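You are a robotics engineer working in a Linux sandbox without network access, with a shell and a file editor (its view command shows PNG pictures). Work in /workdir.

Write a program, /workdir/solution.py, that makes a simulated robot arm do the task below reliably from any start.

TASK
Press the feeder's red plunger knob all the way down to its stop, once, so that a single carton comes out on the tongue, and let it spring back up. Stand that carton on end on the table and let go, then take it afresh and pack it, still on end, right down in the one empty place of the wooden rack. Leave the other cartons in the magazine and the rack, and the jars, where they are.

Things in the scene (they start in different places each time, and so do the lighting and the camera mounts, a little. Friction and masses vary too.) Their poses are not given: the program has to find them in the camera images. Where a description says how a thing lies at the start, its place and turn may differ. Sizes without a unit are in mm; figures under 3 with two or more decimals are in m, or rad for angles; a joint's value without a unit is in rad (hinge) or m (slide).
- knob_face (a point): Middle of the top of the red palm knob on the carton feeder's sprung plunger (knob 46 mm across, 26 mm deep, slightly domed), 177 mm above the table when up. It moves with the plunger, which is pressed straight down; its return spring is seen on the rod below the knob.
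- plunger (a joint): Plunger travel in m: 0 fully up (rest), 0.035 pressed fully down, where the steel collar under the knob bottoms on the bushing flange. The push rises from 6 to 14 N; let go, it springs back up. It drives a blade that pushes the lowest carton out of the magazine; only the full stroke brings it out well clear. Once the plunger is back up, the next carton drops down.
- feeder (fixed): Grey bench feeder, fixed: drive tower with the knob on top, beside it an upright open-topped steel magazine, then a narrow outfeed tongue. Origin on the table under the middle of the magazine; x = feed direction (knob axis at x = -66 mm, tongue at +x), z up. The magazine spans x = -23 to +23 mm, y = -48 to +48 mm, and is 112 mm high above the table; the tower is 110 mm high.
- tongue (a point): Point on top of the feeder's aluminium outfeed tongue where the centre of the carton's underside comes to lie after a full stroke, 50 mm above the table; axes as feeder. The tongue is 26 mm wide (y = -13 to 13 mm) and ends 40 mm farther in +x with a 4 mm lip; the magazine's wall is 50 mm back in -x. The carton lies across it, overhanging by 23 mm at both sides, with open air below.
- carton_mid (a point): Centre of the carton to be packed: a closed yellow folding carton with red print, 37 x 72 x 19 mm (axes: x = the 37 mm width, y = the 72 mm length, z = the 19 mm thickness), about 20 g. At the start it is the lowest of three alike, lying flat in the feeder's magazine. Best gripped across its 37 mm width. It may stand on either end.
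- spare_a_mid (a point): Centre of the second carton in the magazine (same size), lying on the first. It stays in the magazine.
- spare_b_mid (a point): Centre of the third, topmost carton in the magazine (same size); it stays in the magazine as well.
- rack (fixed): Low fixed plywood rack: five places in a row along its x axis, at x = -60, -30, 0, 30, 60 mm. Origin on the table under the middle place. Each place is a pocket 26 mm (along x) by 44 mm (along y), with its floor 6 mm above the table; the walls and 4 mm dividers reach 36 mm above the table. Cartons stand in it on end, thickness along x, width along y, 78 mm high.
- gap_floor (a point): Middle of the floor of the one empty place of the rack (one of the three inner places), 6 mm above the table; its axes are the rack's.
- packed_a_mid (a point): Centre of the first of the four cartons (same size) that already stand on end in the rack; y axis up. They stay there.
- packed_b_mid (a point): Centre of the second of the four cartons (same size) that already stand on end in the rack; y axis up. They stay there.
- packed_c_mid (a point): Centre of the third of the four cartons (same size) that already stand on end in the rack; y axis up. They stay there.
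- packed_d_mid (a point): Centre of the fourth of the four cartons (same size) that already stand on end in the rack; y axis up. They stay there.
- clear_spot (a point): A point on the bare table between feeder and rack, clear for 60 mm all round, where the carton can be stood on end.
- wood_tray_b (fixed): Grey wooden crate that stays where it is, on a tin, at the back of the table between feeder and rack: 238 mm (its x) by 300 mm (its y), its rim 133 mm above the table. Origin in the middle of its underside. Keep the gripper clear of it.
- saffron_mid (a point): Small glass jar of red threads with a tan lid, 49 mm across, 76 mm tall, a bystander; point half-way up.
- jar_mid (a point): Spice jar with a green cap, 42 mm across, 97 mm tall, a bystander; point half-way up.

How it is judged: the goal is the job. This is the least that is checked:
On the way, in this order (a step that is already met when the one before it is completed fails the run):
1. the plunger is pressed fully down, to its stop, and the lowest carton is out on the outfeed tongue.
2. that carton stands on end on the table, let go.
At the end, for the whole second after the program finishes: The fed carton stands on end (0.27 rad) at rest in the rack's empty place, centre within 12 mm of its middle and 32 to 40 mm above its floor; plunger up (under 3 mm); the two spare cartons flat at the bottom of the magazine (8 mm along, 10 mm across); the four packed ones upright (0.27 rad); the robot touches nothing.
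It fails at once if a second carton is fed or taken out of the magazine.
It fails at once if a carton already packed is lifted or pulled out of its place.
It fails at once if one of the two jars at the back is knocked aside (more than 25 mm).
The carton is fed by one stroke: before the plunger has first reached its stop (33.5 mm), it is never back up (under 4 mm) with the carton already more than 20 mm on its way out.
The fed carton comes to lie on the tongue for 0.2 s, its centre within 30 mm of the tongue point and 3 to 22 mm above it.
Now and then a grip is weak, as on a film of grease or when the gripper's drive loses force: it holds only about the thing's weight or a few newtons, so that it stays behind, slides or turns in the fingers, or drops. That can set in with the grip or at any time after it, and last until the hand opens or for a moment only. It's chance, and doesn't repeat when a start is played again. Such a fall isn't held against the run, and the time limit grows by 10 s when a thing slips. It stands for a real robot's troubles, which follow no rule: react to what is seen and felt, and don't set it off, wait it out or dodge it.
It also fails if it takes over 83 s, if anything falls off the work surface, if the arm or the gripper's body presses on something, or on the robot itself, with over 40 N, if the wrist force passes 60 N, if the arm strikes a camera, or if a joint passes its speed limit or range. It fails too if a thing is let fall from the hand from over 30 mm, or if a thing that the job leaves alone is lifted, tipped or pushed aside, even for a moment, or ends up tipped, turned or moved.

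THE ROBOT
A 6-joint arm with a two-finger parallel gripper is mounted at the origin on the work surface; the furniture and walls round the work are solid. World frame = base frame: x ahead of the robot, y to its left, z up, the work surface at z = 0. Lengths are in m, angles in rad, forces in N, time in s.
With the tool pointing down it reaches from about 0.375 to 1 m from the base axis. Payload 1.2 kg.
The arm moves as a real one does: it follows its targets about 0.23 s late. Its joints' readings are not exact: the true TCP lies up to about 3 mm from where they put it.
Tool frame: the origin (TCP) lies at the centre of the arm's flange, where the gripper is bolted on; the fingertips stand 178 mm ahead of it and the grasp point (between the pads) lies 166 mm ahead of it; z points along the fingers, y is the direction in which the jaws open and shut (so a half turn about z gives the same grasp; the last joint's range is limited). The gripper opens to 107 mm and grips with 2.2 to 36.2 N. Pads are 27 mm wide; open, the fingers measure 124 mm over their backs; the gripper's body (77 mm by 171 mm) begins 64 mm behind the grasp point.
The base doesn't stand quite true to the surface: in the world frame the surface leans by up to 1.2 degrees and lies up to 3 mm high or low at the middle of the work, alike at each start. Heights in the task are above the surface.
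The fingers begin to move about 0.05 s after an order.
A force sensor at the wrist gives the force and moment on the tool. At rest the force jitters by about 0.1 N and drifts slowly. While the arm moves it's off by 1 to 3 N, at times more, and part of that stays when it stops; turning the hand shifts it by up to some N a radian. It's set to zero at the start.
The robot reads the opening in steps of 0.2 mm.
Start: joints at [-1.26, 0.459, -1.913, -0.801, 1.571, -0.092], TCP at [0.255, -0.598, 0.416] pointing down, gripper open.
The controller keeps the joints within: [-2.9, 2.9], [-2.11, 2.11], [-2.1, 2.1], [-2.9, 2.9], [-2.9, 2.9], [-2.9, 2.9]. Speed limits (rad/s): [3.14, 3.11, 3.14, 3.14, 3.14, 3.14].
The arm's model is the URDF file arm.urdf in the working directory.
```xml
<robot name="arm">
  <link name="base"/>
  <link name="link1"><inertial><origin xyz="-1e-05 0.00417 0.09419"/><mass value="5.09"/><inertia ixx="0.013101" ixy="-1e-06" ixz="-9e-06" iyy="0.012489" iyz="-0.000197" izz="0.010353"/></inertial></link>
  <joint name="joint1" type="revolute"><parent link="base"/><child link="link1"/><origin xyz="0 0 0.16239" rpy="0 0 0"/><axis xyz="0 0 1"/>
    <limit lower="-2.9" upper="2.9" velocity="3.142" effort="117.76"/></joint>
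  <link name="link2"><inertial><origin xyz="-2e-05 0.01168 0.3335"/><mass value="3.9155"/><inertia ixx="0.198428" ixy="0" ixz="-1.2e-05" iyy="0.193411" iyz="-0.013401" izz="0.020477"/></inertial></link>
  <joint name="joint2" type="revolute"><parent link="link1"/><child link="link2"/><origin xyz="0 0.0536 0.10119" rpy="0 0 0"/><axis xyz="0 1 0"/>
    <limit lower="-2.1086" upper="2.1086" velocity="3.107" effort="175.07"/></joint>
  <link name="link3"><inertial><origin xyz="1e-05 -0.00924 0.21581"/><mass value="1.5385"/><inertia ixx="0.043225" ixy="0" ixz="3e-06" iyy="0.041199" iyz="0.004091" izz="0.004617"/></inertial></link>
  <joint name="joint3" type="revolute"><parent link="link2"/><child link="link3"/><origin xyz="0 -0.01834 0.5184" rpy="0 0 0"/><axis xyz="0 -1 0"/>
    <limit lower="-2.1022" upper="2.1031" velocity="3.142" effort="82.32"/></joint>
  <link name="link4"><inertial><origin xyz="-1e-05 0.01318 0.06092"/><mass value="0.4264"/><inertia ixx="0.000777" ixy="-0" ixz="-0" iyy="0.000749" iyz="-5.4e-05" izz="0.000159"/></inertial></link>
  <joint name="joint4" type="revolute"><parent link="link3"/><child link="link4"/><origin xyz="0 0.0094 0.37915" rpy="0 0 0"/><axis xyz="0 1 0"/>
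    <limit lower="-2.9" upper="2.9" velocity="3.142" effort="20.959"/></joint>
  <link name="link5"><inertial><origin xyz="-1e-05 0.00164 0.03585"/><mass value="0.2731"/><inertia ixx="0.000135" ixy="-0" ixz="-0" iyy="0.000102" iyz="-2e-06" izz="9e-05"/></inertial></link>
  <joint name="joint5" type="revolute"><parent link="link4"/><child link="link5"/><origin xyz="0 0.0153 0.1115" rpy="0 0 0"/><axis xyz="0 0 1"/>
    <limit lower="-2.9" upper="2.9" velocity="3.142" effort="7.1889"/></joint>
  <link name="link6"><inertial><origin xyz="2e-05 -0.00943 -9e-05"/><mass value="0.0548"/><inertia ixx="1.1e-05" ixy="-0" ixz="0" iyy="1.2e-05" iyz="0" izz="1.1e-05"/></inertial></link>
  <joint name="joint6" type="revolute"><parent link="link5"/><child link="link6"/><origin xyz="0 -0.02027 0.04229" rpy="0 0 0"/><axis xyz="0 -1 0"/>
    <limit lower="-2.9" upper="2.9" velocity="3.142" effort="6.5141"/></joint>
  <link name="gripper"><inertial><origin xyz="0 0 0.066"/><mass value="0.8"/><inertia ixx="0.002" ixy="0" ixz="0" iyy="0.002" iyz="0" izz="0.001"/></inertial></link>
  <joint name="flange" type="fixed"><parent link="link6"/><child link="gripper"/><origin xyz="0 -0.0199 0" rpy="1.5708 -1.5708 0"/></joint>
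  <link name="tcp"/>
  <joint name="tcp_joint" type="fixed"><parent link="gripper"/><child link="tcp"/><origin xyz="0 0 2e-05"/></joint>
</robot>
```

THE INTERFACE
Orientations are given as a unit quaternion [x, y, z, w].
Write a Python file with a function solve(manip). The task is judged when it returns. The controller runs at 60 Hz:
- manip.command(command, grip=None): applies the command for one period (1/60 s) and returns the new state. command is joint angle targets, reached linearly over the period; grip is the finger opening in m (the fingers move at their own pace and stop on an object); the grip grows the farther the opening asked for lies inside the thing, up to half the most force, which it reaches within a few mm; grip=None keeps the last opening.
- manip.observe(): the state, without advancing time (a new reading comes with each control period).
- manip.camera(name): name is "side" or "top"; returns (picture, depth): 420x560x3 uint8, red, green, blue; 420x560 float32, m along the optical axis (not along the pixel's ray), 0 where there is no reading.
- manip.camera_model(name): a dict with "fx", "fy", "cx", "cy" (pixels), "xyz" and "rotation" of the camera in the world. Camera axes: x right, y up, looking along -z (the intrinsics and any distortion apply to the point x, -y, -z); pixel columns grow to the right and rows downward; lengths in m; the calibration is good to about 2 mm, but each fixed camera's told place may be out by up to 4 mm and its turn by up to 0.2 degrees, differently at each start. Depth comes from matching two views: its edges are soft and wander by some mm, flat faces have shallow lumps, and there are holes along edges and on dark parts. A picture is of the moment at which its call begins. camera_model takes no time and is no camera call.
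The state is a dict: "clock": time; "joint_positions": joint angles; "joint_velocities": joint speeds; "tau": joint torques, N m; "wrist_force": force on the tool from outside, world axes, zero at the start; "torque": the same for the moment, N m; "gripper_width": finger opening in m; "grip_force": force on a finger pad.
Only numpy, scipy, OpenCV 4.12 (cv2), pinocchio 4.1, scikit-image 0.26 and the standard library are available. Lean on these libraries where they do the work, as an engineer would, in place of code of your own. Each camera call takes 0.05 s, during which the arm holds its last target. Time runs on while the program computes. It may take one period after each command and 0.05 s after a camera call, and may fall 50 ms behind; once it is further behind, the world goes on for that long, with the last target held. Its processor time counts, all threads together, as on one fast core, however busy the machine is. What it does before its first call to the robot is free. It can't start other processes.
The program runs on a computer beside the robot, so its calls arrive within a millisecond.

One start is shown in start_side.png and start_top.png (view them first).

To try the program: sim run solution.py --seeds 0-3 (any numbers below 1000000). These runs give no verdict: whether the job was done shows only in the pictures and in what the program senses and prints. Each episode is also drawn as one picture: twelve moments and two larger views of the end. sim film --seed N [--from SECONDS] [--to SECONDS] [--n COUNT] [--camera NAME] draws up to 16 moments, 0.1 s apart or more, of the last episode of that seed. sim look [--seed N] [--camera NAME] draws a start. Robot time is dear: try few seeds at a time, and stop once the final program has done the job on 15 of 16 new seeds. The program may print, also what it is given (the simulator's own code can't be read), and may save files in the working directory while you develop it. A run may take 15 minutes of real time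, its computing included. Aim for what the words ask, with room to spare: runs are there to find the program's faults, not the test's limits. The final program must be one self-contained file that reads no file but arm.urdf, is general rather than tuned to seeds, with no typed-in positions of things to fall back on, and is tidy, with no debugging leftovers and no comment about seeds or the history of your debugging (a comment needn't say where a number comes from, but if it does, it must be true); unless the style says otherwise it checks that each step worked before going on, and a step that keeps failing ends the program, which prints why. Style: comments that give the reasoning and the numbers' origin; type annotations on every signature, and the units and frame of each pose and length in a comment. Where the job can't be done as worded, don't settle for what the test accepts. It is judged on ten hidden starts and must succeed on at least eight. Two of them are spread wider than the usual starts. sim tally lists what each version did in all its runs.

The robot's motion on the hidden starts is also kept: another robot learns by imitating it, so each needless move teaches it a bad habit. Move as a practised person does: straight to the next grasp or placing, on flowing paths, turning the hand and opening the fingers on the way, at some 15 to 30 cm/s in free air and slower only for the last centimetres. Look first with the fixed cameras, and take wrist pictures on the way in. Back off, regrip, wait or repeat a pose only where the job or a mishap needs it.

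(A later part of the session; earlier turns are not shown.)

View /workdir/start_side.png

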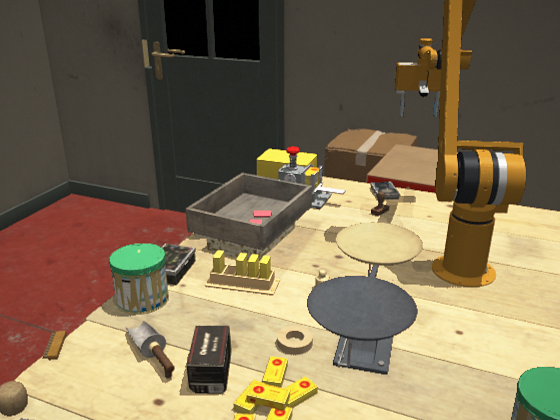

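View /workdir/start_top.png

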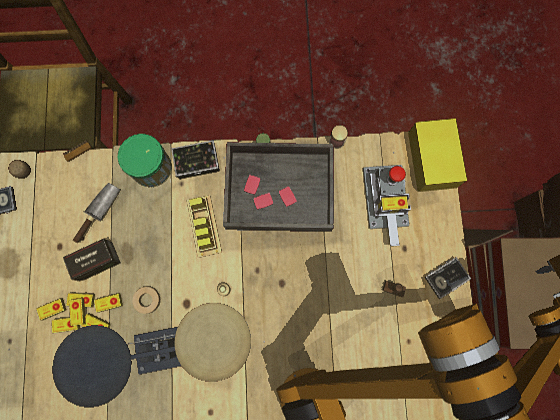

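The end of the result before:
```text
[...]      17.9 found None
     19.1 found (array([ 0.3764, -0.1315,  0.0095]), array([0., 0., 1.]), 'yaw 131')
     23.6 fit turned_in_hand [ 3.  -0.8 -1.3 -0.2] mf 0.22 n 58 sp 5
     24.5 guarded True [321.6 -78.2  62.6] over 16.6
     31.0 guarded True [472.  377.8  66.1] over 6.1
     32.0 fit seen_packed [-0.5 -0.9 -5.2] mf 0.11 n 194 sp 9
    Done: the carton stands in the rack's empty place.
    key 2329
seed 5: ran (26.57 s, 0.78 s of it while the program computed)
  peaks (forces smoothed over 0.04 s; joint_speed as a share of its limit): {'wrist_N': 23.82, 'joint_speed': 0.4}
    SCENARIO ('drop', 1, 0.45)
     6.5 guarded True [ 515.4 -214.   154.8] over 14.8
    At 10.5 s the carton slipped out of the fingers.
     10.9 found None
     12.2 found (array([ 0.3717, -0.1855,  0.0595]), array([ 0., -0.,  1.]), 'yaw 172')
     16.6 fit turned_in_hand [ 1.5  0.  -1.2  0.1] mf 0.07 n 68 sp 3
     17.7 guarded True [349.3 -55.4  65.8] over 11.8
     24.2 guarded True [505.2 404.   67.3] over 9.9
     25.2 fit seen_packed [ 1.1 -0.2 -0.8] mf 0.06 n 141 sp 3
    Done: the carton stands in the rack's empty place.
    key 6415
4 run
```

```bash
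cd /workdir; sim film --seed 2 --from 16.5 --to 27 --n 12 --camera side; python - <<'E'
import pickle,cv2,numpy as np
L,F,S,T=pickle.load(open('/workdir/data/run_5360.pkl','rb'))
r=[cv2.putText(cv2.resize(im[0][110:290,110:290,::-1] if n=='top' else im[0][190:370,130:310,::-1],(450,450),interpolation=2),'%.1f'%st['clock'],(5,25),0,.8,(255,0,255),2) for n,st,im,m in S if st['clock']>17]
while len(r)%4: r.append(r[0]*0)
cv2.imwrite('/workdir/pics/a.png',np.vstack([np.hstack(r[i:i+4]) for i in range(0,len(r),4)]))
E
```

View /workdir/pics/a.png

```text
picture: /workdir/pics/part_3_2.png
```

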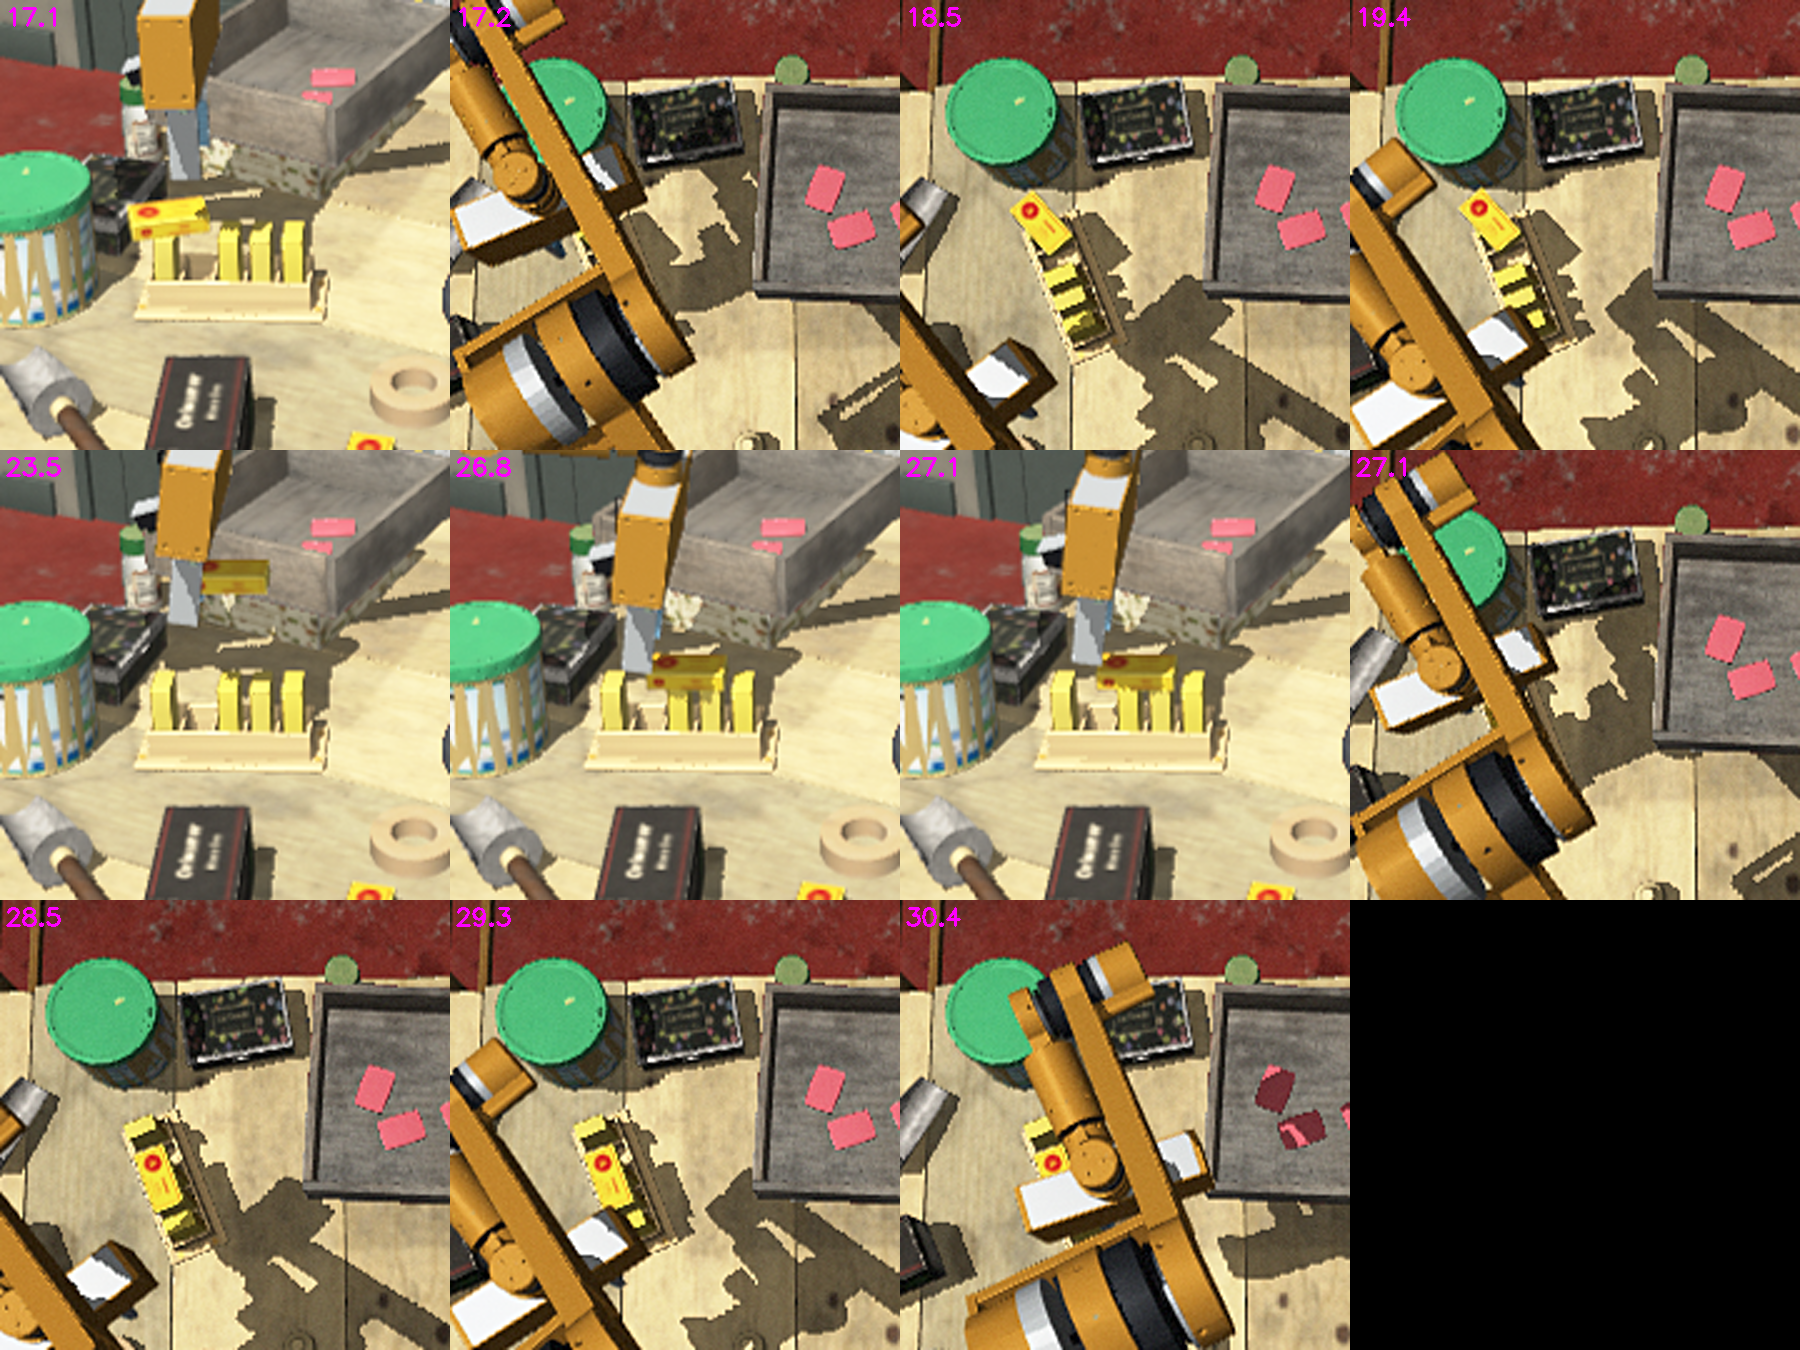

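```bash
cd /workdir; export OMP_NUM_THREADS=1; python - <<'E'
s=open('solution.py').read()
def rep(a,b):
    global s
    assert s.count(a)==1,a
    s=s.replace(a,b)
def between(a,b,new):
    global s
    assert s.count(a)==1,a
    i=s.index(a);j=s.index(b,i);s=s[:i]+new+s[j:]
rep("before: Shot | None = None,","ignore: Array | None = None,")
rep("the `hiding` boxes (corners, m), what was yellow `before`.","the `hiding` boxes (corners, m), the mask `ignore`.")
rep('''        if before is not None:
            telling &= ~grown(before.yellow(window)[0] > 0.4, 1)
''','''        if ignore is not None:
            telling &= ~ignore[window]
''')
rep('''        self.feeder = find_feeder''','''        self.was_yellow = {name: grown(shot.yellow()[0] > 0.4, 1) for name, shot in self.first.items()}
        self.feeder = find_feeder''')
rep('''    def outline(self, name''','''    def other_yellow(self, name: str, shot: Shot) -> Array:
        """Mask of what was yellow from the start, and so is not the carton. From above, that is
        unless the depth has risen by most of a carton's thickness: it may lie on the packed ones."""
        if name == "side":
            return self.was_yellow[name]
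        before = self.first[name].depth
        rise = np.where((before > 0) & (shot.depth > 0), before - shot.depth, 0).astype(np.float32)
        return self.was_yellow[name] & (cv2.blur(rise, (5, 5)) < 0.013)

    def outline(self, name''')
rep('''        return Outline(shot or self.look(name), centre, radius, self.first[name], hiding)''','''        shot = shot or self.look(name)
        return Outline(shot, centre, radius, self.other_yellow(name, shot), hiding)''')
rep('''~grown(self.first["top"].yellow()[0] > 0.4, 1)''','''~self.other_yellow("top", shot)''')
rep('''        if np.linalg.norm(centre - self.seated()[:2, 3]) < 0.025:
            supports = [RACK_FLOOR, RACK_WALL, RACK_TOP]
''','''        if (np.abs(place(np.linalg.inv(self.rack), point[None])[0, :2]) < (0.1, 0.04)).all():
            in_gap = np.linalg.norm(centre - self.seated()[:2, 3]) < 0.025
            supports = [RACK_FLOOR if in_gap else 0.0, RACK_WALL, RACK_TOP]
''')
rep("if hand[2, 3] > TONGUE_TOP + 0.008:","if 0.008 < hand[2, 3] - TONGUE_TOP < 0.025:")
rep('''        if outline.misfit(boxes(values)) > 0.5:
            print("The side camera has no clear view of the carton; going by the top one and by feel.")
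            return seat
        return seat @ held @ np.linalg.inv(slid(held, values))
''','''        if outline.misfit(boxes(values)) < 0.5 and abs(values[3]) < 0.3:
            return seat @ held @ np.linalg.inv(slid(held, values))
        if outline.seen.sum() > 60:
            return None
        print("The side camera cannot see the carton; going by the top one and by feel.")
        return seat
''')
rep("def lined_up(self, seat: Array, held: Array) -> Array:","def lined_up(self, seat: Array, held: Array) -> Array | None:")
rep("be at `held` in the hand frame.\n","be at `held` in the hand frame. None if it is too far askew to go in.\n")
rep('''        self.insert(self.lined_up(seat, held))
''','''        seat = self.lined_up(seat, held)
        if seat is None:
            self.stand(held, self.somewhere_down(held), exact=False)
            raise Mishap("the carton sat askew in the fingers and was put back on the table")
        self.insert(seat)
''')
between("            down, cost = self.planner.stand(held, robot.aim()","            self.carry(held, shifted(down, 0.025 * UP), 0.0,",'''            down = self.somewhere_down(held)
''')
rep('''    def turned_in_hand(''','''    def somewhere_down(self, held: Array) -> Array:
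        """Hand pose to set down a carton held at this pose (hand frame): on end if possible."""
        for put in (self.planner.stand, self.planner.lay):
            down, cost = put(held, self.robot.aim(), self.rack[:3, 3])
            if cost < np.inf:
                return down
        raise Failure("there is no way to set the carton down as it is now held")

    def turned_in_hand(''')
open('solution.py','w').write(s)
E
cat > t3.py <<'E'
from off import *
L,F,S,T=pickle.load(open('data/run_5360.pkl','rb'))
class Rep(Fake):
    def __init__(s): s.i=0;s.st=S[0][1]
    def camera(s,n): s.c=S[s.i];s.i+=1;s.st=s.c[1];return s.c[2]
    def camera_model(s,n): return s.c[3]
    def observe(s): return s.st
m=Rep();J=Job(Robot(m,Kinematics()));print(J.rack[:3,3])
for i,x in enumerate(S):
    if x[0]=='top' and x[1]['clock']>17:
        m.i=i;t=time.process_time();c=J.find_carton(.3);print(round(x[1]['clock'],1),None if c is None else (c[:3,3],c[2,:3],heading(c[:3,1])),round(time.process_time()-t,2))
        if c is not None: p=J.planner.pick(c,J.robot.hand(),J.rack[:3,3]);print('   ',None if p is None else (p[0][:3,3],p[0][:3,2],p[2][:3,3]))
E
python t3.py; awk 'length>110' solution.py | wc -l; sed -n 1,180p solution.py
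```

```bash
cd /workdir; sed -n '/^class Robot/,/^class Job/p' solution.py
```

```bash
cd /workdir; sed -n '/^class Job/,$p' solution.py
```

```text
[0.509 0.38  0.   ]
17.2 None 0.03
18.5 (array([0.567, 0.4  , 0.088]), array([ 0., -0.,  1.]), -2.4452805163120663) 0.16
    (array([0.55 , 0.386, 0.093]), array([ 0.628,  0.525, -0.574]), array([0.381, 0.305, 0.058]))
19.4 (array([0.57 , 0.401, 0.088]), array([0., 0., 1.]), -2.4370845644177876) 0.15
    (array([0.553, 0.387, 0.093]), array([ 0.624,  0.531, -0.574]), array([0.381, 0.305, 0.058]))
27.1 None 0.02
28.5 (array([0.502, 0.378, 0.088]), array([0., 0., 1.]), -2.7658015143324532) 0.16
    (array([0.482, 0.37 , 0.093]), array([ 0.762,  0.301, -0.574]), array([0.37 , 0.299, 0.058]))
29.3 (array([0.502, 0.378, 0.088]), array([ 0., -0.,  1.]), -2.7632032291256134) 0.17
    (array([0.481, 0.37 , 0.093]), array([ 0.761,  0.303, -0.574]), array([0.37 , 0.299, 0.058]))
30.4 None 0.14
16
"""Feed one carton, stand it on end on the table, take it afresh and pack it in the rack.

Units are m, rad, N and s. A pose is a 4x4 matrix. Unless a comment says otherwise, poses and
points are in the TABLE frame: the base frame, tipped and raised so that the table is z = 0.
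A "hand" pose has the tool's axes and its origin at the grasp point. A "carton" pose has its
origin in the carton's centre, x along the width, y along the length, z along the thickness.
"""
from __future__ import annotations

import itertools
from dataclasses import dataclass
from typing import Any, Callable, Sequence

import cv2
import numpy as np
import pinocchio as pin
from scipy import ndimage, optimize
from scipy.spatial.transform import Rotation

Array = np.ndarray
cv2.setNumThreads(1)

# Sizes from the task description (m).
CARTON = np.array([0.037, 0.072, 0.019])  # carton frame
KNOB_X, KNOB_TOP, STROKE = -0.066, 0.177, 0.035  # feeder frame
TONGUE_X, TONGUE_TOP = 0.073, 0.050  # feeder frame; x = magazine wall 0.023 + 0.050
PLACES = np.array([-0.06, -0.03, 0.0, 0.03, 0.06])  # x in the rack frame
RACK_FLOOR, RACK_WALL, RACK_TOP = 0.006, 0.036, 0.078  # heights above the table
GRASP_AHEAD, TIP_AHEAD = 0.166, 0.012  # tool z: flange to grasp point, grasp point to fingertips
PAD_WIDTH, FINGER_THICK = 0.027, 0.0085  # thickness = (124 mm over the backs - 107 mm) / 2
JOINT_RANGE = np.array([2.9, 2.11, 2.1, 2.9, 2.9, 2.9])  # rad, either way
PERIOD = 1 / 60  # s

# Speeds of the grasp point (m/s). TOUCH and CREEP are low because the arm runs on for about
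# 0.1 s after a contact is felt.
CRUISE, NEAR, PRESS, TOUCH, CREEP = 0.27, 0.10, 0.05, 0.022, 0.012
TURN_RATE, JOINT_RATE = 1.2, 1.5  # rad/s; the joints' limit is 3.1
MOST_TWIST = 2.7  # rad in one move; near half a turn the short way may cross joint 6's stop

JAW_PLAY = 0.024  # m added to the carton's size: 12 mm a side, twice the cameras' worst error
SQUEEZE = 0.012  # m asked for inside the carton: "a few mm" give the full grip
TOP_GRIP = 0.026  # m from a standing carton's centre up to the grasp point: 22 mm of pad bear
HOVER = RACK_TOP - RACK_FLOOR + 0.02  # m over its seat at which a carton clears its neighbours well
UP = np.array([0.0, 0.0, 1.0])


class Failure(Exception):
    """The job cannot go on."""


class Mishap(Exception):
    """A step went wrong; the carton has to be looked for and taken again."""


class Bump(Mishap):
    """The hand ran into something."""


# ------------------------------------------------------------------------------- geometry

def pose(position: Any, rotation: Array = np.eye(3)) -> Array:
    """Pose(s) from position(s) (m) and rotation matrices, in the frame they are given in."""
    position = np.asarray(position, float)
    out = np.zeros(np.broadcast_shapes(position.shape[:-1], rotation.shape[:-2]) + (4, 4))
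    out[..., :3, :3], out[..., :3, 3], out[..., 3, 3] = rotation, position, 1.0
    return out


def turn(axis: Any, angle: Any) -> Array:
    """Rotation matrices for the angle(s) (rad) about a unit axis."""
    return Rotation.from_rotvec(np.multiply.outer(angle, axis)).as_matrix()


def turning(start: Array, goal: Array, shares: Array) -> Array:
    """Rotations at these shares (N, 1) of the shortest turn from one pose to another."""
    swing = Rotation.from_matrix(start[:3, :3].T @ goal[:3, :3]).as_rotvec()
    return start[:3, :3] @ Rotation.from_rotvec(shares * swing).as_matrix()


def shifted(poses: Array, offset: Any) -> Array:
    """The poses moved by an offset (m, in the frame the poses are given in)."""
    return pose(poses[..., :3, 3] + offset, poses[..., :3, :3])


def place(poses: Array, points: Array) -> Array:
    """Points (K, 3) (m) of each pose's own frame, in the frame the poses are given in."""
    return points @ np.swapaxes(poses[..., :3, :3], -1, -2) + poses[..., None, :3, 3]


def unit(vector: Array) -> Array:
    return vector / np.linalg.norm(vector, axis=-1, keepdims=True)


def grid(*axes: Any) -> Array:
    """All combinations of the values, one to a row."""
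    return np.array(list(itertools.product(*axes)), float)


def corners(size: Any) -> Array:
    """Corners (m) of a box of this size, about its centre."""
    return grid(*[(-0.5, 0.5)] * 3) * size


def hand_axes(jaw: Array, tilt: float = 0.0) -> Array:
    """Tool rotation with the jaws along `jaw`, turned about it by `tilt` (rad) from down."""
    down = turn(jaw, tilt) @ unit(jaw * jaw[2] - UP)
    return np.column_stack([np.cross(jaw, down), jaw, down])


def on_end(yaw: Any, end: float = 1.0) -> Array:
    """Carton rotation(s): the width along `yaw` (rad), the +y or -y end up."""
    return turn(UP, yaw) @ turn((1, 0, 0), end * np.pi / 2)


def heading(vector: Array) -> float:
    return float(np.arctan2(vector[1], vector[0]))


def is_upright(carton: Array) -> bool:
    """Whether this carton pose is on end, within the 0.26 rad beyond which it would topple."""
    return bool(abs(carton[2, 1]) > np.cos(0.26))


def resting(centre: Any, axes: Array, support: float) -> Array:
    """Carton pose over `centre` (x, y in m) with its lowest point at the height `support` (m)."""
    return pose((*centre, support + np.abs(axes[2]) @ CARTON / 2), axes)


def finger_boxes(opening: float) -> list[Array]:
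    """Corners of the two fingers (m, hand frame); they reach back to the body at z = -0.064."""
    return [grid((-PAD_WIDTH / 2, PAD_WIDTH / 2),
                 (side * opening / 2, side * (opening / 2 + FINGER_THICK)), (-0.064, TIP_AHEAD))
            for side in (-1, 1)]


def finger_points(opening: float) -> Array:
    """Points over the fingers (m, hand frame), for clearance checks."""
    middle = (opening + FINGER_THICK) / 2
    return grid((-PAD_WIDTH / 2, 0, PAD_WIDTH / 2), (-middle, middle), (-0.04, -0.014, TIP_AHEAD))


def level_side(carton: Array) -> int:
    """The short axis of this carton pose to grip across: the width, unless it is on edge."""
    return 0 if abs(carton[2, 0]) < 0.7 else 2


def grip_on(carton: Array, axis: int, flip: int, end: int, along: float, lean: float) -> Array:
    """Hand pose across one axis of a lying carton, either way round (`flip`), `along` (m)
    from its middle towards one `end` and leaning over that end by `lean` (rad)."""
    jaw = flip * carton[:3, axis]
    outward = end * carton[:3, level_side(carton) if axis == 1 else 1]
    axes = hand_axes(jaw, lean * np.sign(np.cross(jaw, UP) @ outward))
    hand = pose(carton[:3, 3] + along * outward + 0.005 * UP, axes)
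    lowest = place(hand, finger_points(CARTON[axis] + JAW_PLAY))[:, 2].min()
    return shifted(hand, max(0.004 - lowest, 0) * UP)  # the fingertips stay 4 mm off the table


# The gripper's body (m, hand frame) as the cameras show it: a slab 52 mm thick, and a fitting in
# the middle of its -x side that makes up the stated 77 mm. Only the fingers' carriages come
# forward to the stated 64 mm. As corners of boxes, and as points for clearance checks.
BODY_BOXES = [grid((-0.026, 0.026), (-0.0855, 0.0855), (-0.166, -0.074)),
              grid((-0.052, -0.026), (-0.017, 0.017), (-0.115, -0.076))]
BODY = np.vstack([
    grid(np.linspace(-0.026, 0.026, 4), np.linspace(-0.0855, 0.0855, 11), [-0.074]),
    grid((-0.026, 0.026), np.linspace(-0.0855, 0.0855, 7), (-0.1, -0.13, -0.16)),
    grid((-0.04, -0.054), (-0.017, 0.0, 0.017), (-0.074, -0.095, -0.115)),
    grid((-0.013, 0.013), (-0.06, -0.04, 0.04, 0.06), [-0.064])])
CARTON_POINTS = grid((-0.5, 0.5), (-0.5, 0.0, 0.5), (-0.5, 0.5)) * CARTON  # m, carton frame


# ----------------------------------------------------------------------------- kinematics

class Kinematics:
    """The arm's model, with the wrist folded back towards the base (joint 5 negative).

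    Pointing down with the wrist stretched outwards, as at the start, the elbow's limit keeps
    the hand 0.6 m from the base; the tongue and the free table lie well inside that.
    """

    def __init__(self) -> None:
```

```text
class Robot:
    """Flowing moves, with an eye on the wrist force and on what is in the fingers."""

    def __init__(self, manip: Any, kinematics: Kinematics) -> None:
        self.manip, self.kinematics = manip, kinematics
        self.state = manip.observe()
        self.target = np.array(self.state["joint_positions"])
        self.opening = self.state["gripper_width"]  # m, as ordered
        self.holding = 0.0  # m, the size of what is in the fingers
        self.forces = [np.zeros(3)] * 12  # N, base frame, the latest readings

    def hand(self) -> Array:
        """Hand pose now."""
        return self.kinematics.hand(np.array(self.manip.observe()["joint_positions"]))

    def aim(self) -> Array:
        """Hand pose last ordered."""
        return self.kinematics.hand(self.target)

    def step(self, joints: Array) -> None:
        self.target = joints
        self.state = self.manip.command(joints, self.opening)
        self.forces = self.forces[1:] + [np.array(self.state["wrist_force"])]
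        if self.holding and self.state["gripper_width"] < self.holding - 0.006:
            self.holding = 0.0
            raise Mishap("the carton slipped out of the fingers")

    def paced(self, joints: Array, speed: float) -> Array:
        """A path of joint angles resampled to one row a period, the grasp point going at `speed`
        (m/s) or as near to it as the limits on turning allow."""
        if not self.kinematics.in_range(joints, 0.005).all():
            raise Failure("a move would take a joint out of its range")
        hands = np.array([self.kinematics.hand(row) for row in joints])
        turns = Rotation.from_matrix(hands[:, :3, :3])
        times = np.max([np.linalg.norm(np.diff(hands[:, :3, 3], axis=0), axis=1) / speed,
                        (turns[1:] * turns[:-1].inv()).magnitude() / TURN_RATE,
                        np.abs(np.diff(joints, axis=0)).max(1) / JOINT_RATE], 0)
        clock = np.append(0, np.cumsum(times))
        ticks = np.linspace(0, clock[-1], max(round(clock[-1] / PERIOD), 1) + 1)[1:]
        return np.column_stack([np.interp(ticks, clock, column) for column in joints.T])

    def route(self, legs: Sequence[Leg], start: Array) -> Array:
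        """Joint angles, one row a period, along the legs from the joint angles `start`."""
        rows, last = [start[None]], self.kinematics.hand(start)
        for hands, speed in legs:
            if hands.ndim == 2:
                u = np.linspace(0, 1, 16)[:, None]
                hands = pose((1 - u) * last[:3, 3] + u * hands[:3, 3], turning(last, hands, u))
            rows.append(self.paced(self.kinematics.solve(hands)[0], speed))
            last = hands[-1]
        return np.vstack(rows)

    def follow(self, route: Array, opening: float | None = None, after: float = 0.0,
               feel_below: float = -np.inf, push: float = 0.0, settle: float = np.inf) -> bool:
        """Run along a route, rounded off in time. True if it ended on a contact.

        The fingers go to `opening` (m) `after` some seconds. Once the grasp point is below the
        height `feel_below` (m), `push` (N) of extra upward force is a contact; the reference is
        taken just before, as the sensor's offset wanders. The move ends when the hand is within
        `settle` (m) of the end."""
        window = np.hanning(17)[1:-1]  # a quarter of a second to gather or lose speed
        padded = np.pad(route, ((len(window) - 1,) * 2, (0, 0)), mode="edge")
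        route = np.column_stack([np.convolve(c, window / window.sum(), "valid") for c in padded.T])
        end = self.kinematics.hand(route[-1])[:3, 3]
        reference, trail = None, []
        for tick in range(len(route) + 60):
            if opening is not None and tick * PERIOD >= after:
                self.opening = opening
            self.step(route[min(tick, len(route) - 1)])
            trail.append(np.array(self.state["joint_positions"]))
            here = self.hand()[:3, 3]
            force, lately = self.forces[-1], np.median(self.forces, axis=0)
            if reference is None and here[2] < feel_below:
                reference = lately[2]
            if reference is not None and force[2] - reference > push:
                self.step(trail[-1])
                return True
            # The offset can reach 10 N, so a bump is told by a jump, or else by sheer size.
            growth = np.linalg.norm(force) - np.linalg.norm(lately)
            if growth > 2 and (np.linalg.norm(force - lately) > 15 or np.linalg.norm(force) > 36):
                for _ in range(20):
                    self.step(trail[max(tick - 6, 0)])  # back to where it was a tenth of a second ago
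                raise Bump("the hand ran into something")
            if tick >= len(route) - 1 and np.linalg.norm(here - end) < settle:
                break
        return False

    def move(self, *legs: Leg, **options: Any) -> bool:
        """Run along the legs in one flow; options and result as for follow."""
        return self.follow(self.route(legs, self.target), **options)

    def slide(self, pull: Array, push: float) -> None:
        """Just after a contact from above: move by `pull` (m), bearing down with `push` (N)."""
        start, free, lift = self.aim(), self.forces[0][2], 0.0
        for share in (1 - np.cos(np.pi * np.clip(np.linspace(-0.1, 1.15, 130), 0, 1))) / 2:
            # With the arm's 15 N a millimetre this gain settles in half a second, twice its lag.
            lift += 0.00013 * PERIOD * (self.forces[-1][2] - free - push)
            self.step(self.kinematics.solve(shifted(start, share * pull + lift * UP)[None])[0][0])
            if np.linalg.norm(self.forces[-1]) > 36:
                break

    def grip(self, size: float) -> None:
        """Close on something of this size (m), and check that it is there."""
        self.opening = size - SQUEEZE
        widths = []
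        for _ in range(45):
            self.step(self.target)
            widths.append(self.state["gripper_width"])
            if len(widths) > 10 and np.ptp(widths[-5:]) < 0.0005:
                break
        if abs(widths[-1] - size) > 0.004:
            self.release(size + JAW_PLAY)
            raise Mishap(f"the fingers stopped at {widths[-1] * 1000:.0f} mm, not on the carton")
        self.holding = widths[-1]

    def release(self, opening: float) -> None:
        """Open the fingers towards `opening` (m), until they are well off the carton."""
        self.holding, self.opening = 0.0, opening
        for _ in range(30):
            self.step(self.target)
            if self.state["gripper_width"] > opening - 0.006:
                break

    def shoot(self, name: str) -> Shot:
        """A picture, with its camera's pose in the base frame."""
        colour, depth = self.manip.camera(name)
        model = self.manip.camera_model(name)
        axes = Rotation.from_quat(model["rotation"]).as_matrix() * (1, -1, -1)
        return Shot(colour, depth, np.array([model[k] for k in ("fx", "fy", "cx", "cy")]),
                    pose(model["xyz"], axes))


# ------------------------------------------------------------------------------------ job

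class Job:
```

```text
class Job:
    """The steps of the task, each with its check."""

    def __init__(self, robot: Robot) -> None:
        """Survey the scene, while the arm is still out of both cameras' way."""
        self.robot, self.kinematics = robot, robot.kinematics
        top, side = robot.shoot("top"), robot.shoot("side")
        self.kinematics.table, self.depth_scale = find_table(top)
        for shot in (top, side):
            shot.camera = np.linalg.inv(self.kinematics.table) @ shot.camera
        top.depth = top.depth * self.depth_scale
        self.first = {"top": top, "side": side}
        cloud = top.cloud()
        bare = cloud[(np.abs(cloud[..., 2]) < 0.005) & (cloud[..., 0] > 0.25) & (np.abs(cloud[..., 1]) < 0.5)]
        for shot in (top, side):
            shot.gauge_wood(bare[::10])
        self.was_yellow = {name: grown(shot.yellow()[0] > 0.4, 1) for name, shot in self.first.items()}
        self.feeder = find_feeder(top, cloud[..., 2])
        self.rack, self.gap = find_rack(top, cloud[..., 2])
        arm = grown(cloud[..., 2] > Space.HIGH[2] + 0.02, 6)  # with the smear of depths round it
        space = Space(np.vstack([cloud[~arm], known_tops(self.feeder, self.rack, self.gap)]))
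        self.planner = Planner(self.kinematics, space, top.camera[:3, 3])
        # Each camera is some mm out. These are what to add to a true point (m) to get the point
        # as the camera has it: for the top one it is learnt from the stood carton, and the side
        # one's is kept relative to the top one's, at the rack.
        self.top_error = np.zeros(3)
        side_rack = fit_rack(side, self.rack, self.gap, (0.02, 0.02, 0.0002), False)[0]
        self.side_error = side_rack[:3, 3] - self.rack[:3, 3]
        self.stood = False  # whether the carton has stood on the table, let go
        self.rise = 0.0  # m that the hand must go straight up before it goes anywhere else

    def look(self, name: str) -> Shot:
        """A picture, corrected for what is known of its camera's error."""
        shot = self.robot.shoot(name)
        error = self.top_error + (self.side_error if name == "side" else 0.0)
        shot.camera = shifted(self.first[name].camera, -error)
        shot.wood = self.first[name].wood
        shot.depth = shot.depth * (self.depth_scale if name == "top" else 1.0)
        return shot

    def other_yellow(self, name: str, shot: Shot) -> Array:
        """Mask of what was yellow from the start, and so is not the carton. From above, that is
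        unless the depth has risen by most of a carton's thickness: it may lie on the packed ones."""
        if name == "side":
            return self.was_yellow[name]
        before = self.first[name].depth
        rise = np.where((before > 0) & (shot.depth > 0), before - shot.depth, 0).astype(np.float32)
        return self.was_yellow[name] & (cv2.blur(rise, (5, 5)) < 0.013)

    def outline(self, name: str, centre: Array, radius: float, shot: Shot | None = None) -> Outline:
        """What is newly yellow within `radius` (m) of `centre` (m), in this shot or a fresh one."""
        hand, opening = self.robot.hand(), self.robot.state["gripper_width"]
        hiding = [place(hand, box) for box in finger_boxes(opening) + BODY_BOXES]
        shot = shot or self.look(name)
        return Outline(shot, centre, radius, self.other_yellow(name, shot), hiding)

    def seated(self) -> Array:
        """Pose of the carton when it stands in the middle of the empty place."""
        centre = place(self.rack, np.array([[PLACES[self.gap], 0, RACK_FLOOR + CARTON[1] / 2]]))[0]
        return pose(centre - self.top_error, on_end(heading(self.rack[:3, 1])))

    def run(self) -> None:
        """Feed the carton, then stand and pack it, starting over from wherever a mishap leaves it."""
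        carton = self.feeder @ pose((TONGUE_X, 0, TONGUE_TOP + CARTON[2] / 2))
        touch = self.pressing()
        plan = self.planner.pick(carton, touch, self.rack[:3, 3])
        if plan is None:
            raise Failure("there is no room to take a carton off the tongue")
        self.press(touch)
        for attempt in range(6):
            try:
                if attempt:
                    carton = self.search()
                if not (self.stood and is_upright(carton)):
                    if attempt:
                        plan = self.planner.pick(carton, self.robot.aim(), self.rack[:3, 3])
                    if plan is None:
                        self.drag(carton)
                        continue
                    grip, size, down = plan
                    carton = self.stand(self.take(carton, grip, size), down, abs(carton[2, 1]) < 0.05)
                if not self.is_packed(carton):
                    self.pack(carton)
                print("Done: the carton stands in the rack's empty place.")
                return
            except Mishap as mishap:
                print(f"At {self.robot.state['clock']:.1f} s {mishap}.")
                if isinstance(mishap, Bump):
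                    self.planner.bumped.append(self.robot.aim())
        raise Failure("the carton could not be packed in six tries")

    def pressing(self) -> Array:
        """Hand pose with the shut fingertips on the knob, the jaws already turned for the carton.
        It points straight down, or for a far knob leans outwards to keep joint 4 in range."""
        knob = place(self.feeder, np.array([[KNOB_X, 0, KNOB_TOP]]))[0]
        for lean in np.radians(np.arange(0, 25, 3)):
            axes = turn(unit(np.cross(knob, UP)), lean) @ hand_axes(-self.feeder[:3, 0])
            reach = -(finger_points(0.0) @ axes[2]).min()
            touch = pose(knob - TIP_AHEAD * axes[:, 2] * (1, 1, 0) + reach * UP, axes)
            if self.planner.clearance(shifted(touch, 0.05 * UP)[None], margin=0.08)[0] > 0:
                return touch
        raise Failure("the knob is out of the arm's reach")

    def press(self, touch: Array) -> None:
        """Swing in to the hand pose `touch`, closing the fingers, and press on down to the stop."""
        robot = self.robot
        above = self.kinematics.solve(shifted(touch, 0.05 * UP)[None])[0][0]
        swing = robot.paced(self.kinematics.fold(robot.target, above), CRUISE)
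        # The knob's height is good to 7 mm, so that is how far the creep extends round the stop.
        down = robot.route([(shifted(touch, 0.008 * UP), NEAR),
                            (shifted(touch, (0.007 - STROKE) * UP), PRESS),
                            (shifted(touch, (-0.014 - STROKE) * UP), CREEP)], above)
        # The spring gives 14 N at most, so 21 N is the stop.
        if not robot.follow(np.vstack([swing, down]), opening=0.0, after=0.8, settle=0.0005,
                            feel_below=touch[2, 3] + 0.012, push=21.0):
            raise Failure("the plunger's stop was not felt")
        off = robot.hand()[2, 3] - (touch[2, 3] - STROKE)  # m
        if off > 0.012:
            raise Failure("the plunger jammed short of its stop")
        self.kinematics.table = shifted(self.kinematics.table, off * UP)  # the stop gauges the table
        self.rise = STROKE + 0.008

    def check_plunger(self) -> None:
        """See that the knob has sprung back: more red where it is when up than when down."""
        shot = self.look("side")
        spots = place(self.feeder, np.array([[KNOB_X, 0, KNOB_TOP - 0.01 - z] for z in (0, STROKE)]))
        up, down = (is_red(shot.colour[row - 5:row + 6, column - 8:column + 9]).sum()
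                    for column, row in shot.project(spots).round().astype(int))
        if down > up + 10:
            raise Failure("the plunger has not sprung back up")

    def reach(self, goal: Array, arrive: Array, opening: float, last: Sequence[Leg] = (),
              **options: Any) -> None:
        """With an empty hand: up and over to the hand pose `goal`, coming in along `arrive`,
        the fingers going to `opening` (m) once they are clear; then on along the `last` legs."""
        rise, self.rise = self.rise, 0.0
        lifted = shifted(self.robot.aim(), rise * UP)
        path = self.planner.arc(lifted, goal, arrive, finger_points(opening), laden=False)
        self.robot.move((lifted, 1.3 * NEAR), (path, CRUISE), *last, opening=opening,
                        after=1.7 * rise / NEAR, **options)

    def carry(self, held: Array, goal: Array, lift: float, settle: float) -> None:
        """Lift the carton (pose `held` in the hand frame) straight by `lift` (m), then take it
        over to the hand pose `goal`, to within `settle` (m), arriving from above."""
        lifted = shifted(self.robot.aim(), lift * UP)
        load = np.vstack([place(held, CARTON_POINTS), finger_points(self.robot.holding)])
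        path = self.planner.arc(lifted, goal, -UP, load, laden=True)
        self.robot.move((lifted, NEAR), (path, CRUISE), settle=settle)

    def take(self, carton: Array, grip: Array, size: float) -> Array:
        """Grip the carton lying at this pose, at the hand pose `grip`, across `size` (m).
        Returns the carton's pose in the hand frame."""
        robot = self.robot
        self.reach(grip @ pose(-0.04 * UP), grip[:3, 2], size + JAW_PLAY)
        outline = self.outline("top", carton[:3, 3], 0.065)
        seen = nudged(carton, *outline.fit(lambda v: carton_box(nudged(carton, *v)), (0.01, 0.01, 0.1)))
        if outline.seen.sum() > 60 and outline.misfit(carton_box(seen)) < 0.5:
            grip, carton = seen @ np.linalg.inv(carton) @ grip, seen
        elif outline.drawn(carton_box(carton)).sum() > 120:  # else it is hidden: the grip will tell
            raise Mishap("the carton is not where it should lie")
        self.check_plunger()
        robot.move((grip @ pose(-0.022 * UP), NEAR), (grip, 0.7 * NEAR), settle=0.002,
                   feel_below=grip[2, 3] + 0.03, push=7.0)
        robot.grip(size)
        held = np.linalg.inv(robot.hand()) @ carton
        held[1, 3] = 0.0  # the jaws centre it
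        return held

    def drag(self, carton: Array) -> None:
        """Draw a carton that lies hemmed in at this pose into the open, under the fingertips."""
        print("The carton lies hemmed in; drawing it into the open.")
        robot = self.robot
        touch, pull = self.planner.dragging(carton, robot.aim())
        # It may lie some mm high, on the feeder's base plate.
        self.reach(shifted(touch, 0.04 * UP), -UP, 0.0,
                   [(shifted(touch, 0.015 * UP), NEAR), (shifted(touch, -0.008 * UP), TOUCH)],
                   feel_below=touch[2, 3] + 0.025, push=3.5, settle=0.001)
        robot.slide(pull, 5.0)
        robot.move((shifted(robot.aim(), 0.015 * UP), NEAR))

    def stand(self, held: Array, down: Array, exact: bool) -> Array:
        """Set the carton on the table at the hand pose `down`, and let go; returns the pose it
        stands in. `held` is its pose in the hand frame, `exact` if it was taken lying level."""
        robot, size = self.robot, self.robot.holding
        self.carry(held, shifted(down, 0.025 * UP), 0.015, settle=0.012)
        for _ in range(2):
            now = self.turned_in_hand(held)
            if now is None:
                break
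            print("The carton has turned or slid in the fingers; allowing for it.")
            held, exact = now, False
            down = self.somewhere_down(held)
            self.carry(held, shifted(down, 0.025 * UP), 0.0, settle=0.012)
        # The grip's place along the carton is as uncertain as the camera, so feel for the table.
        spare = place(down, finger_points(size))[:, 2].min() - 0.002
        robot.move((shifted(down, 0.008 * UP), PRESS), (shifted(down, -min(0.012, spare) * UP), TOUCH),
                   feel_below=down[2, 3] + 0.018, push=3.5, settle=0.002)
        carton = robot.hand() @ held
        if not is_upright(carton):
            robot.release(min(size + JAW_PLAY, 0.1))
            raise Mishap("the carton had to be laid down for a better grip")

        carton = pose((*carton[:2, 3], CARTON[1] / 2), on_end(heading(carton[:3, 0])))
        jaw = robot.hand()[:3, 1]
        while_held = self.outline("top", carton[:3, 3] + 0.02 * UP, 0.06)
        robot.release(size + JAW_PLAY)
        let_go = self.outline("top", carton[:3, 3] + 0.02 * UP, 0.06)

        def boxes(shift: Array) -> list[Array]:
            return carton_box(nudged(carton, *shift, 0.0))

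        before, after = (o.fit(boxes, (0.006, 0.006), shaded=True) for o in (while_held, let_go))
        if let_go.misfit(boxes(after)) > 0.45:
            raise Mishap("the carton is not seen standing")
        self.stood = True
        # The arm knows where the carton stands: across the jaws by their centring, and the other
        # way by the height it was taken at. So what the picture adds is the camera's error, 12 mm
        # at most. The fingers hide the first while they hold it; let go, it may rock in the second.
        steady = before if while_held.misfit(boxes(before)) < 0.45 else after
        across = np.append((after @ jaw[:2]) * jaw[:2], 0.0)
        error = across + np.append(steady - (steady @ jaw[:2]) * jaw[:2], 0.0)
        learnt = error if exact and np.linalg.norm(self.top_error + error) < 0.012 else across
        self.top_error += learnt
        return shifted(carton, error - learnt)

    def somewhere_down(self, held: Array) -> Array:
        """Hand pose to set down a carton held at this pose (hand frame): on end if possible."""
        for put in (self.planner.stand, self.planner.lay):
            down, cost = put(held, self.robot.aim(), self.rack[:3, 3])
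            if cost < np.inf:
                return down
        raise Failure("there is no way to set the carton down as it is now held")

    def turned_in_hand(self, held: Array) -> Array | None:
        """The carton's pose in the hand frame if the top camera shows it is no longer `held`."""
        hand = self.robot.hand()
        outline = self.outline("top", hand[:3, 3], 0.08)

        def boxes(values: Array) -> list[Array]:
            return carton_box(hand @ slid(held, values))

        def badness(values: Array) -> float:
            return outline.misfit(boxes(values)) + 8 * float(np.linalg.norm(values[:3]))

        # The hand hides much, so only yellow where there should be none counts as a sign:
        # 12 pixels, which is a strip one pixel deep along the carton's width.
        spread = (0.005, 0.001, 0.005)
        unturned = outline.fit(boxes, spread + (0.01,))
        far = 0.012  # m, more than the camera's error can account for
        if outline.spill(boxes(unturned)) < 12 and np.linalg.norm(unturned[:3]) < far:
            return None
        starts = sorted(grid([0], [0], [0], np.radians(np.arange(-120, 121, 15))), key=badness)
        best = min((outline.fit(boxes, spread + (1.0,), start) for start in starts[:3]), key=badness)
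        # Up to 0.12 rad the carton settles on its end by itself; it topples beyond 0.26.
        turned = abs(best[3]) > 0.12 and outline.spill(boxes(best)) < outline.spill(boxes(unturned)) - 8
        slid_far = np.linalg.norm(unturned[:3]) > far and (abs(best[3]) > 0.12 or np.linalg.norm(best[:3]) > far)
        if (turned or slid_far) and outline.misfit(boxes(best)) < 0.5:
            return slid(held, best * (1, 0, 1, 1))
        return None

    def pack(self, carton: Array) -> None:
        """Take the standing carton from above and put it down in the empty place."""
        robot, width = self.robot, CARTON[0]
        start = robot.aim()
        grip, seat = self.planner.packing(carton, self.seated(), start)
        astride = np.linalg.norm((grip - start)[:3, 3]) < 0.03 and robot.opening > width + 0.02
        if astride and grip[:3, 1] @ start[:3, 1] > 0.95:
            robot.move((grip, NEAR), settle=0.001)  # the open jaws swing up round the carton
        else:
            self.rise = 0.045 if astride else self.rise
            self.reach(shifted(grip, 0.045 * UP), -UP, width + JAW_PLAY, [(grip, 0.7 * NEAR)],
                       settle=0.002, feel_below=grip[2, 3] + 0.03, push=7.0)
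        robot.grip(width)
        held = np.linalg.inv(seat) @ self.seated()  # hand frame
        self.carry(held, shifted(seat, HOVER * UP), 0.02, settle=0.004)
        seat = self.lined_up(seat, held)
        if seat is None:
            self.stand(held, self.somewhere_down(held), exact=False)
            raise Mishap("the carton sat askew in the fingers and was put back on the table")
        self.insert(seat)
        robot.release(width + 0.016)
        self.withdraw()
        if not self.seen_packed():
            raise Mishap("the carton is not seen right down in its place")

    def lined_up(self, seat: Array, held: Array) -> Array | None:
        """The hand pose `seat` corrected for where the side camera sees the carton that should
        be at `held` in the hand frame. None if it is too far askew to go in.

        That camera has just the same error for the carton as for the rack right under it. It
        cannot tell nearer from lower, so the place across the jaws is left to the top one."""
        hand = self.robot.hand()
        outline = self.outline("side", (hand @ held)[:3, 3], 0.075)

        def boxes(values: Array) -> list[Array]:
            return carton_box(hand @ slid(held, values))

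        # Little of the carton's length shows, so a pivot is believed only if it fits much better.
        values = min((outline.fit(boxes, (0.005, 0.001, 0.004, pivot)) for pivot in (0.001, 0.3)),
                     key=lambda v: outline.misfit(boxes(v)) + 0.05 * (abs(v[3]) > 0.005))
        if outline.misfit(boxes(values)) < 0.5 and abs(values[3]) < 0.3:
            return seat @ held @ np.linalg.inv(slid(held, values))
        if outline.seen.sum() > 60:
            return None
        print("The side camera cannot see the carton; going by the top one and by feel.")
        return seat

    def insert(self, seat: Array) -> None:
        """Lower the carton until it is felt on the floor, at about the hand pose `seat`.

        If it lands on the rim instead, try beside that, first across the jaws, where the aim is
        least sure. The steps are smaller than the pocket's 7 mm of play."""
        robot, depth = self.robot, RACK_WALL - RACK_FLOOR
        for x, y in ((0, 0), (0, 1), (0, -1), (1, 0), (-1, 0), (0, 2), (0, -2), (1, 1), (-1, -1), (1, -1), (-1, 1)):
            goal = shifted(seat, 0.004 * (self.rack[:3, :3] @ (x, y, 0)))
            here = robot.aim()
            if (x, y) == (0, 0):
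                legs = [(shifted(goal, (HOVER - 0.02) * UP), NEAR), (shifted(goal, (depth + 0.008) * UP), NEAR)]
            else:
                rise = (here[2, 3] - goal[2, 3] + 0.005) * UP
                robot.move((shifted(here, 0.005 * UP), PRESS), (shifted(goal, rise), TOUCH), settle=0.001)
                legs = []
            legs += [(shifted(goal, (depth - 0.002) * UP), TOUCH), (shifted(goal, 0.005 * UP), PRESS),
                     (shifted(goal, -0.005 * UP), TOUCH)]
            robot.move(*legs, feel_below=goal[2, 3] + depth + 0.012, push=4.0, settle=0.001)
            if robot.hand()[2, 3] < goal[2, 3] + 0.012:
                return
            print("The carton met the rim of its place; trying beside that.")
        raise Failure("the carton does not go into the empty place")

    def withdraw(self) -> None:
        """Lift the open fingers straight up, clear of anything as tall as a packed carton."""
        start = self.robot.aim()
        rise = max(RACK_TOP + 0.05 - start[2, 3], 0.0)
        self.robot.move((shifted(start, rise / 2 * UP), NEAR), (shifted(start, rise * UP), 2 * NEAR), settle=0.01)

    def is_packed(self, carton: Array) -> bool:
        """Whether this carton pose is right down in the empty place, after standing on the table."""
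        off = np.linalg.norm((carton - self.seated())[:3, 3])
        return bool(self.stood and is_upright(carton) and off < 0.009)

    def seen_packed(self) -> bool:
        """Whether the side camera shows a carton in the empty place, level with its neighbours."""
        rack = shifted(self.rack, -self.top_error)
        outline = self.outline("side", self.seated()[:3, 3] + 0.025 * UP, 0.055)

        def boxes(v: Array) -> list[Array]:
            return [showing(outline.shot, nudged(rack, v[0], v[1], 0), PLACES[self.gap], v[2])]

        values = outline.fit(boxes, (0.003, 0.003, 0.015))
        return outline.misfit(boxes(values)) < 0.4 and abs(values[2]) < 0.006

    def search(self) -> Array:
        """Find the carton's pose, swinging the arm out of the top camera's way if need be."""
        robot = self.robot
        if robot.holding:
            raise Failure("the way is blocked with the carton in the hand")
        if robot.opening:  # shut on purpose, they stay so until they are clear
            robot.opening = max(robot.opening, CARTON[0] + 0.016)
        self.withdraw()
        start = robot.aim()
        if self.stood and np.linalg.norm((start - self.seated())[:2, 3]) < 0.04 and self.seen_packed():
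            return self.seated()
        carton = self.find_carton(0.6)
        if carton is not None:
            return carton

        lost_at = start[:3, 3] * (1, 1, 0)
        bearings = np.radians(np.arange(-75, 76, 7.5))
        spots = np.clip(np.linalg.norm(lost_at), 0.42, 0.52) * turn(UP, bearings)[:, :, 0] + 0.2 * UP
        jaws = turn(UP, bearings - heading(lost_at) + heading(start[:3, 1]))[:, :, 0]
        views = pose(spots, np.array([hand_axes(jaw) for jaw in jaws]))
        views = views[self.planner.clearance(views, finger_points(CARTON[0] + JAW_PLAY)) > 0.02]
        views = views[np.argsort(np.linalg.norm(views[:, :3, 3] - start[:3, 3], axis=1))]
        # First uncover the table under the hand, then in turn the ground round it.
        for offset in ((0, 0, 0), (0, -0.13, 0), (0, 0.13, 0)):
            patch = lost_at + offset + grid((-0.05, 0.05), (-0.05, 0.05), [0.02])
            open_to = np.all([self.planner.view(views, point) > 0.02 for point in patch], 0)
            if open_to.any():
                self.reach(views[open_to][0], UP, CARTON[0] + JAW_PLAY, settle=0.01)
                carton = self.find_carton(0.3)
                if carton is not None:
                    return carton
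        raise Failure("the carton is nowhere to be seen")

    def find_carton(self, in_sight: float) -> Array | None:
        """Pose of the one newly yellow thing in the top picture: on one of its faces, or leaning
        on something. None unless the share `in_sight` of it shows."""
        shot = self.look("top")
        cloud = shot.cloud()
        new = (shot.yellow()[0] > 0.5) & ~self.other_yellow("top", shot)
        # The spare cartons have dropped in the magazine, and so show a new edge.
        spare = (np.abs(place(np.linalg.inv(self.feeder), cloud)[..., :2]) < (0.035, 0.06)).all(-1)
        new &= (np.abs(cloud[..., 2] - 0.07) < 0.09) & ~spare
        found = []
        for blob in blobs(cv2.morphologyEx(new.astype(np.uint8), cv2.MORPH_CLOSE, np.ones((5, 5))), 50)[:2]:
            centre, yaw, _ = long_axis(shot.at_height(blob, np.median(cloud[blob, 2])))
            outline = self.outline("top", np.append(centre, np.median(cloud[blob, 2])), 0.06, shot)
            for axes, support, leaning in self.ways_to_lie(centre, yaw):
                def posed(v: Array) -> Array:
                    """Moved by v[:2] (m), turned by v[2] and pitched by v[3] (rad), still resting."""
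                    return resting(centre + v[:2], turn(UP, v[2]) @ axes @ turn((1, 0, 0), v[3]), support)

                carton = posed(outline.fit(lambda v: carton_box(posed(v)), (0.01, 0.01, 0.3, 0.2 if leaning else 1e-4)))
                # 1 cm of depth unexplained weighs as much as a twelfth of the outline.
                misfit = outline.misfit(carton_box(carton)) + 8 * depth_misfit(shot, blob, carton) + 0.08 * leaning
                area = cv2.contourArea(cv2.convexHull(shot.project(carton_box(carton)[0]).astype(np.float32)))
                found.append((misfit, outline.drawn(carton_box(carton)).sum() / area, carton))
        misfit, share, carton = min(found, key=lambda f: f[0], default=(1.0, 0.0, None))
        if misfit > 0.65 or share < in_sight:
            return None
        self.stood |= is_upright(carton) and carton[2, 3] < CARTON[1] / 2 + 0.001
        return carton

    def ways_to_lie(self, centre: Array, yaw: float) -> list[tuple[Array, float, bool]]:
        """For a carton seen at `centre` (x, y in m), longest along `yaw` (rad): the rotations it
        may have, each with the height (m) it rests on and whether it leans."""
        point = np.append(centre, 0.0)
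        under = self.planner.space.height(point)
        supports = [0.0] if under < 0.02 else [0.0, TONGUE_TOP if abs(under - TONGUE_TOP) < 0.012 else under]
        if (np.abs(place(np.linalg.inv(self.rack), point[None])[0, :2]) < (0.1, 0.04)).all():
            in_gap = np.linalg.norm(centre - self.seated()[:2, 3]) < 0.025
            supports = [RACK_FLOOR if in_gap else 0.0, RACK_WALL, RACK_TOP]
        flat = turn(UP, yaw + np.pi / 2)
        ways = [(axes, support, False) for support in supports
                for axes in (flat, flat @ turn((0, 1, 0), np.pi / 2), on_end(yaw), on_end(yaw + np.pi / 2))]
        if self.planner.space.distance(point) < 0.045:  # there is something to lean on
            ways += [(turn(UP, yaw + side) @ turn((1, 0, 0), pitch), supports[0], True)
                     for side in (0, np.pi / 2) for pitch in (-1.0, -0.5, 0.5, 1.0)]
        return ways


KINEMATICS = Kinematics()


def solve(manip: Any) -> None:
    """Do the job, or say why not."""
    try:
        Job(Robot(manip, KINEMATICS)).run()
    except (Failure, Mishap) as reason:
        print(f"Stopped: {reason}.")
```

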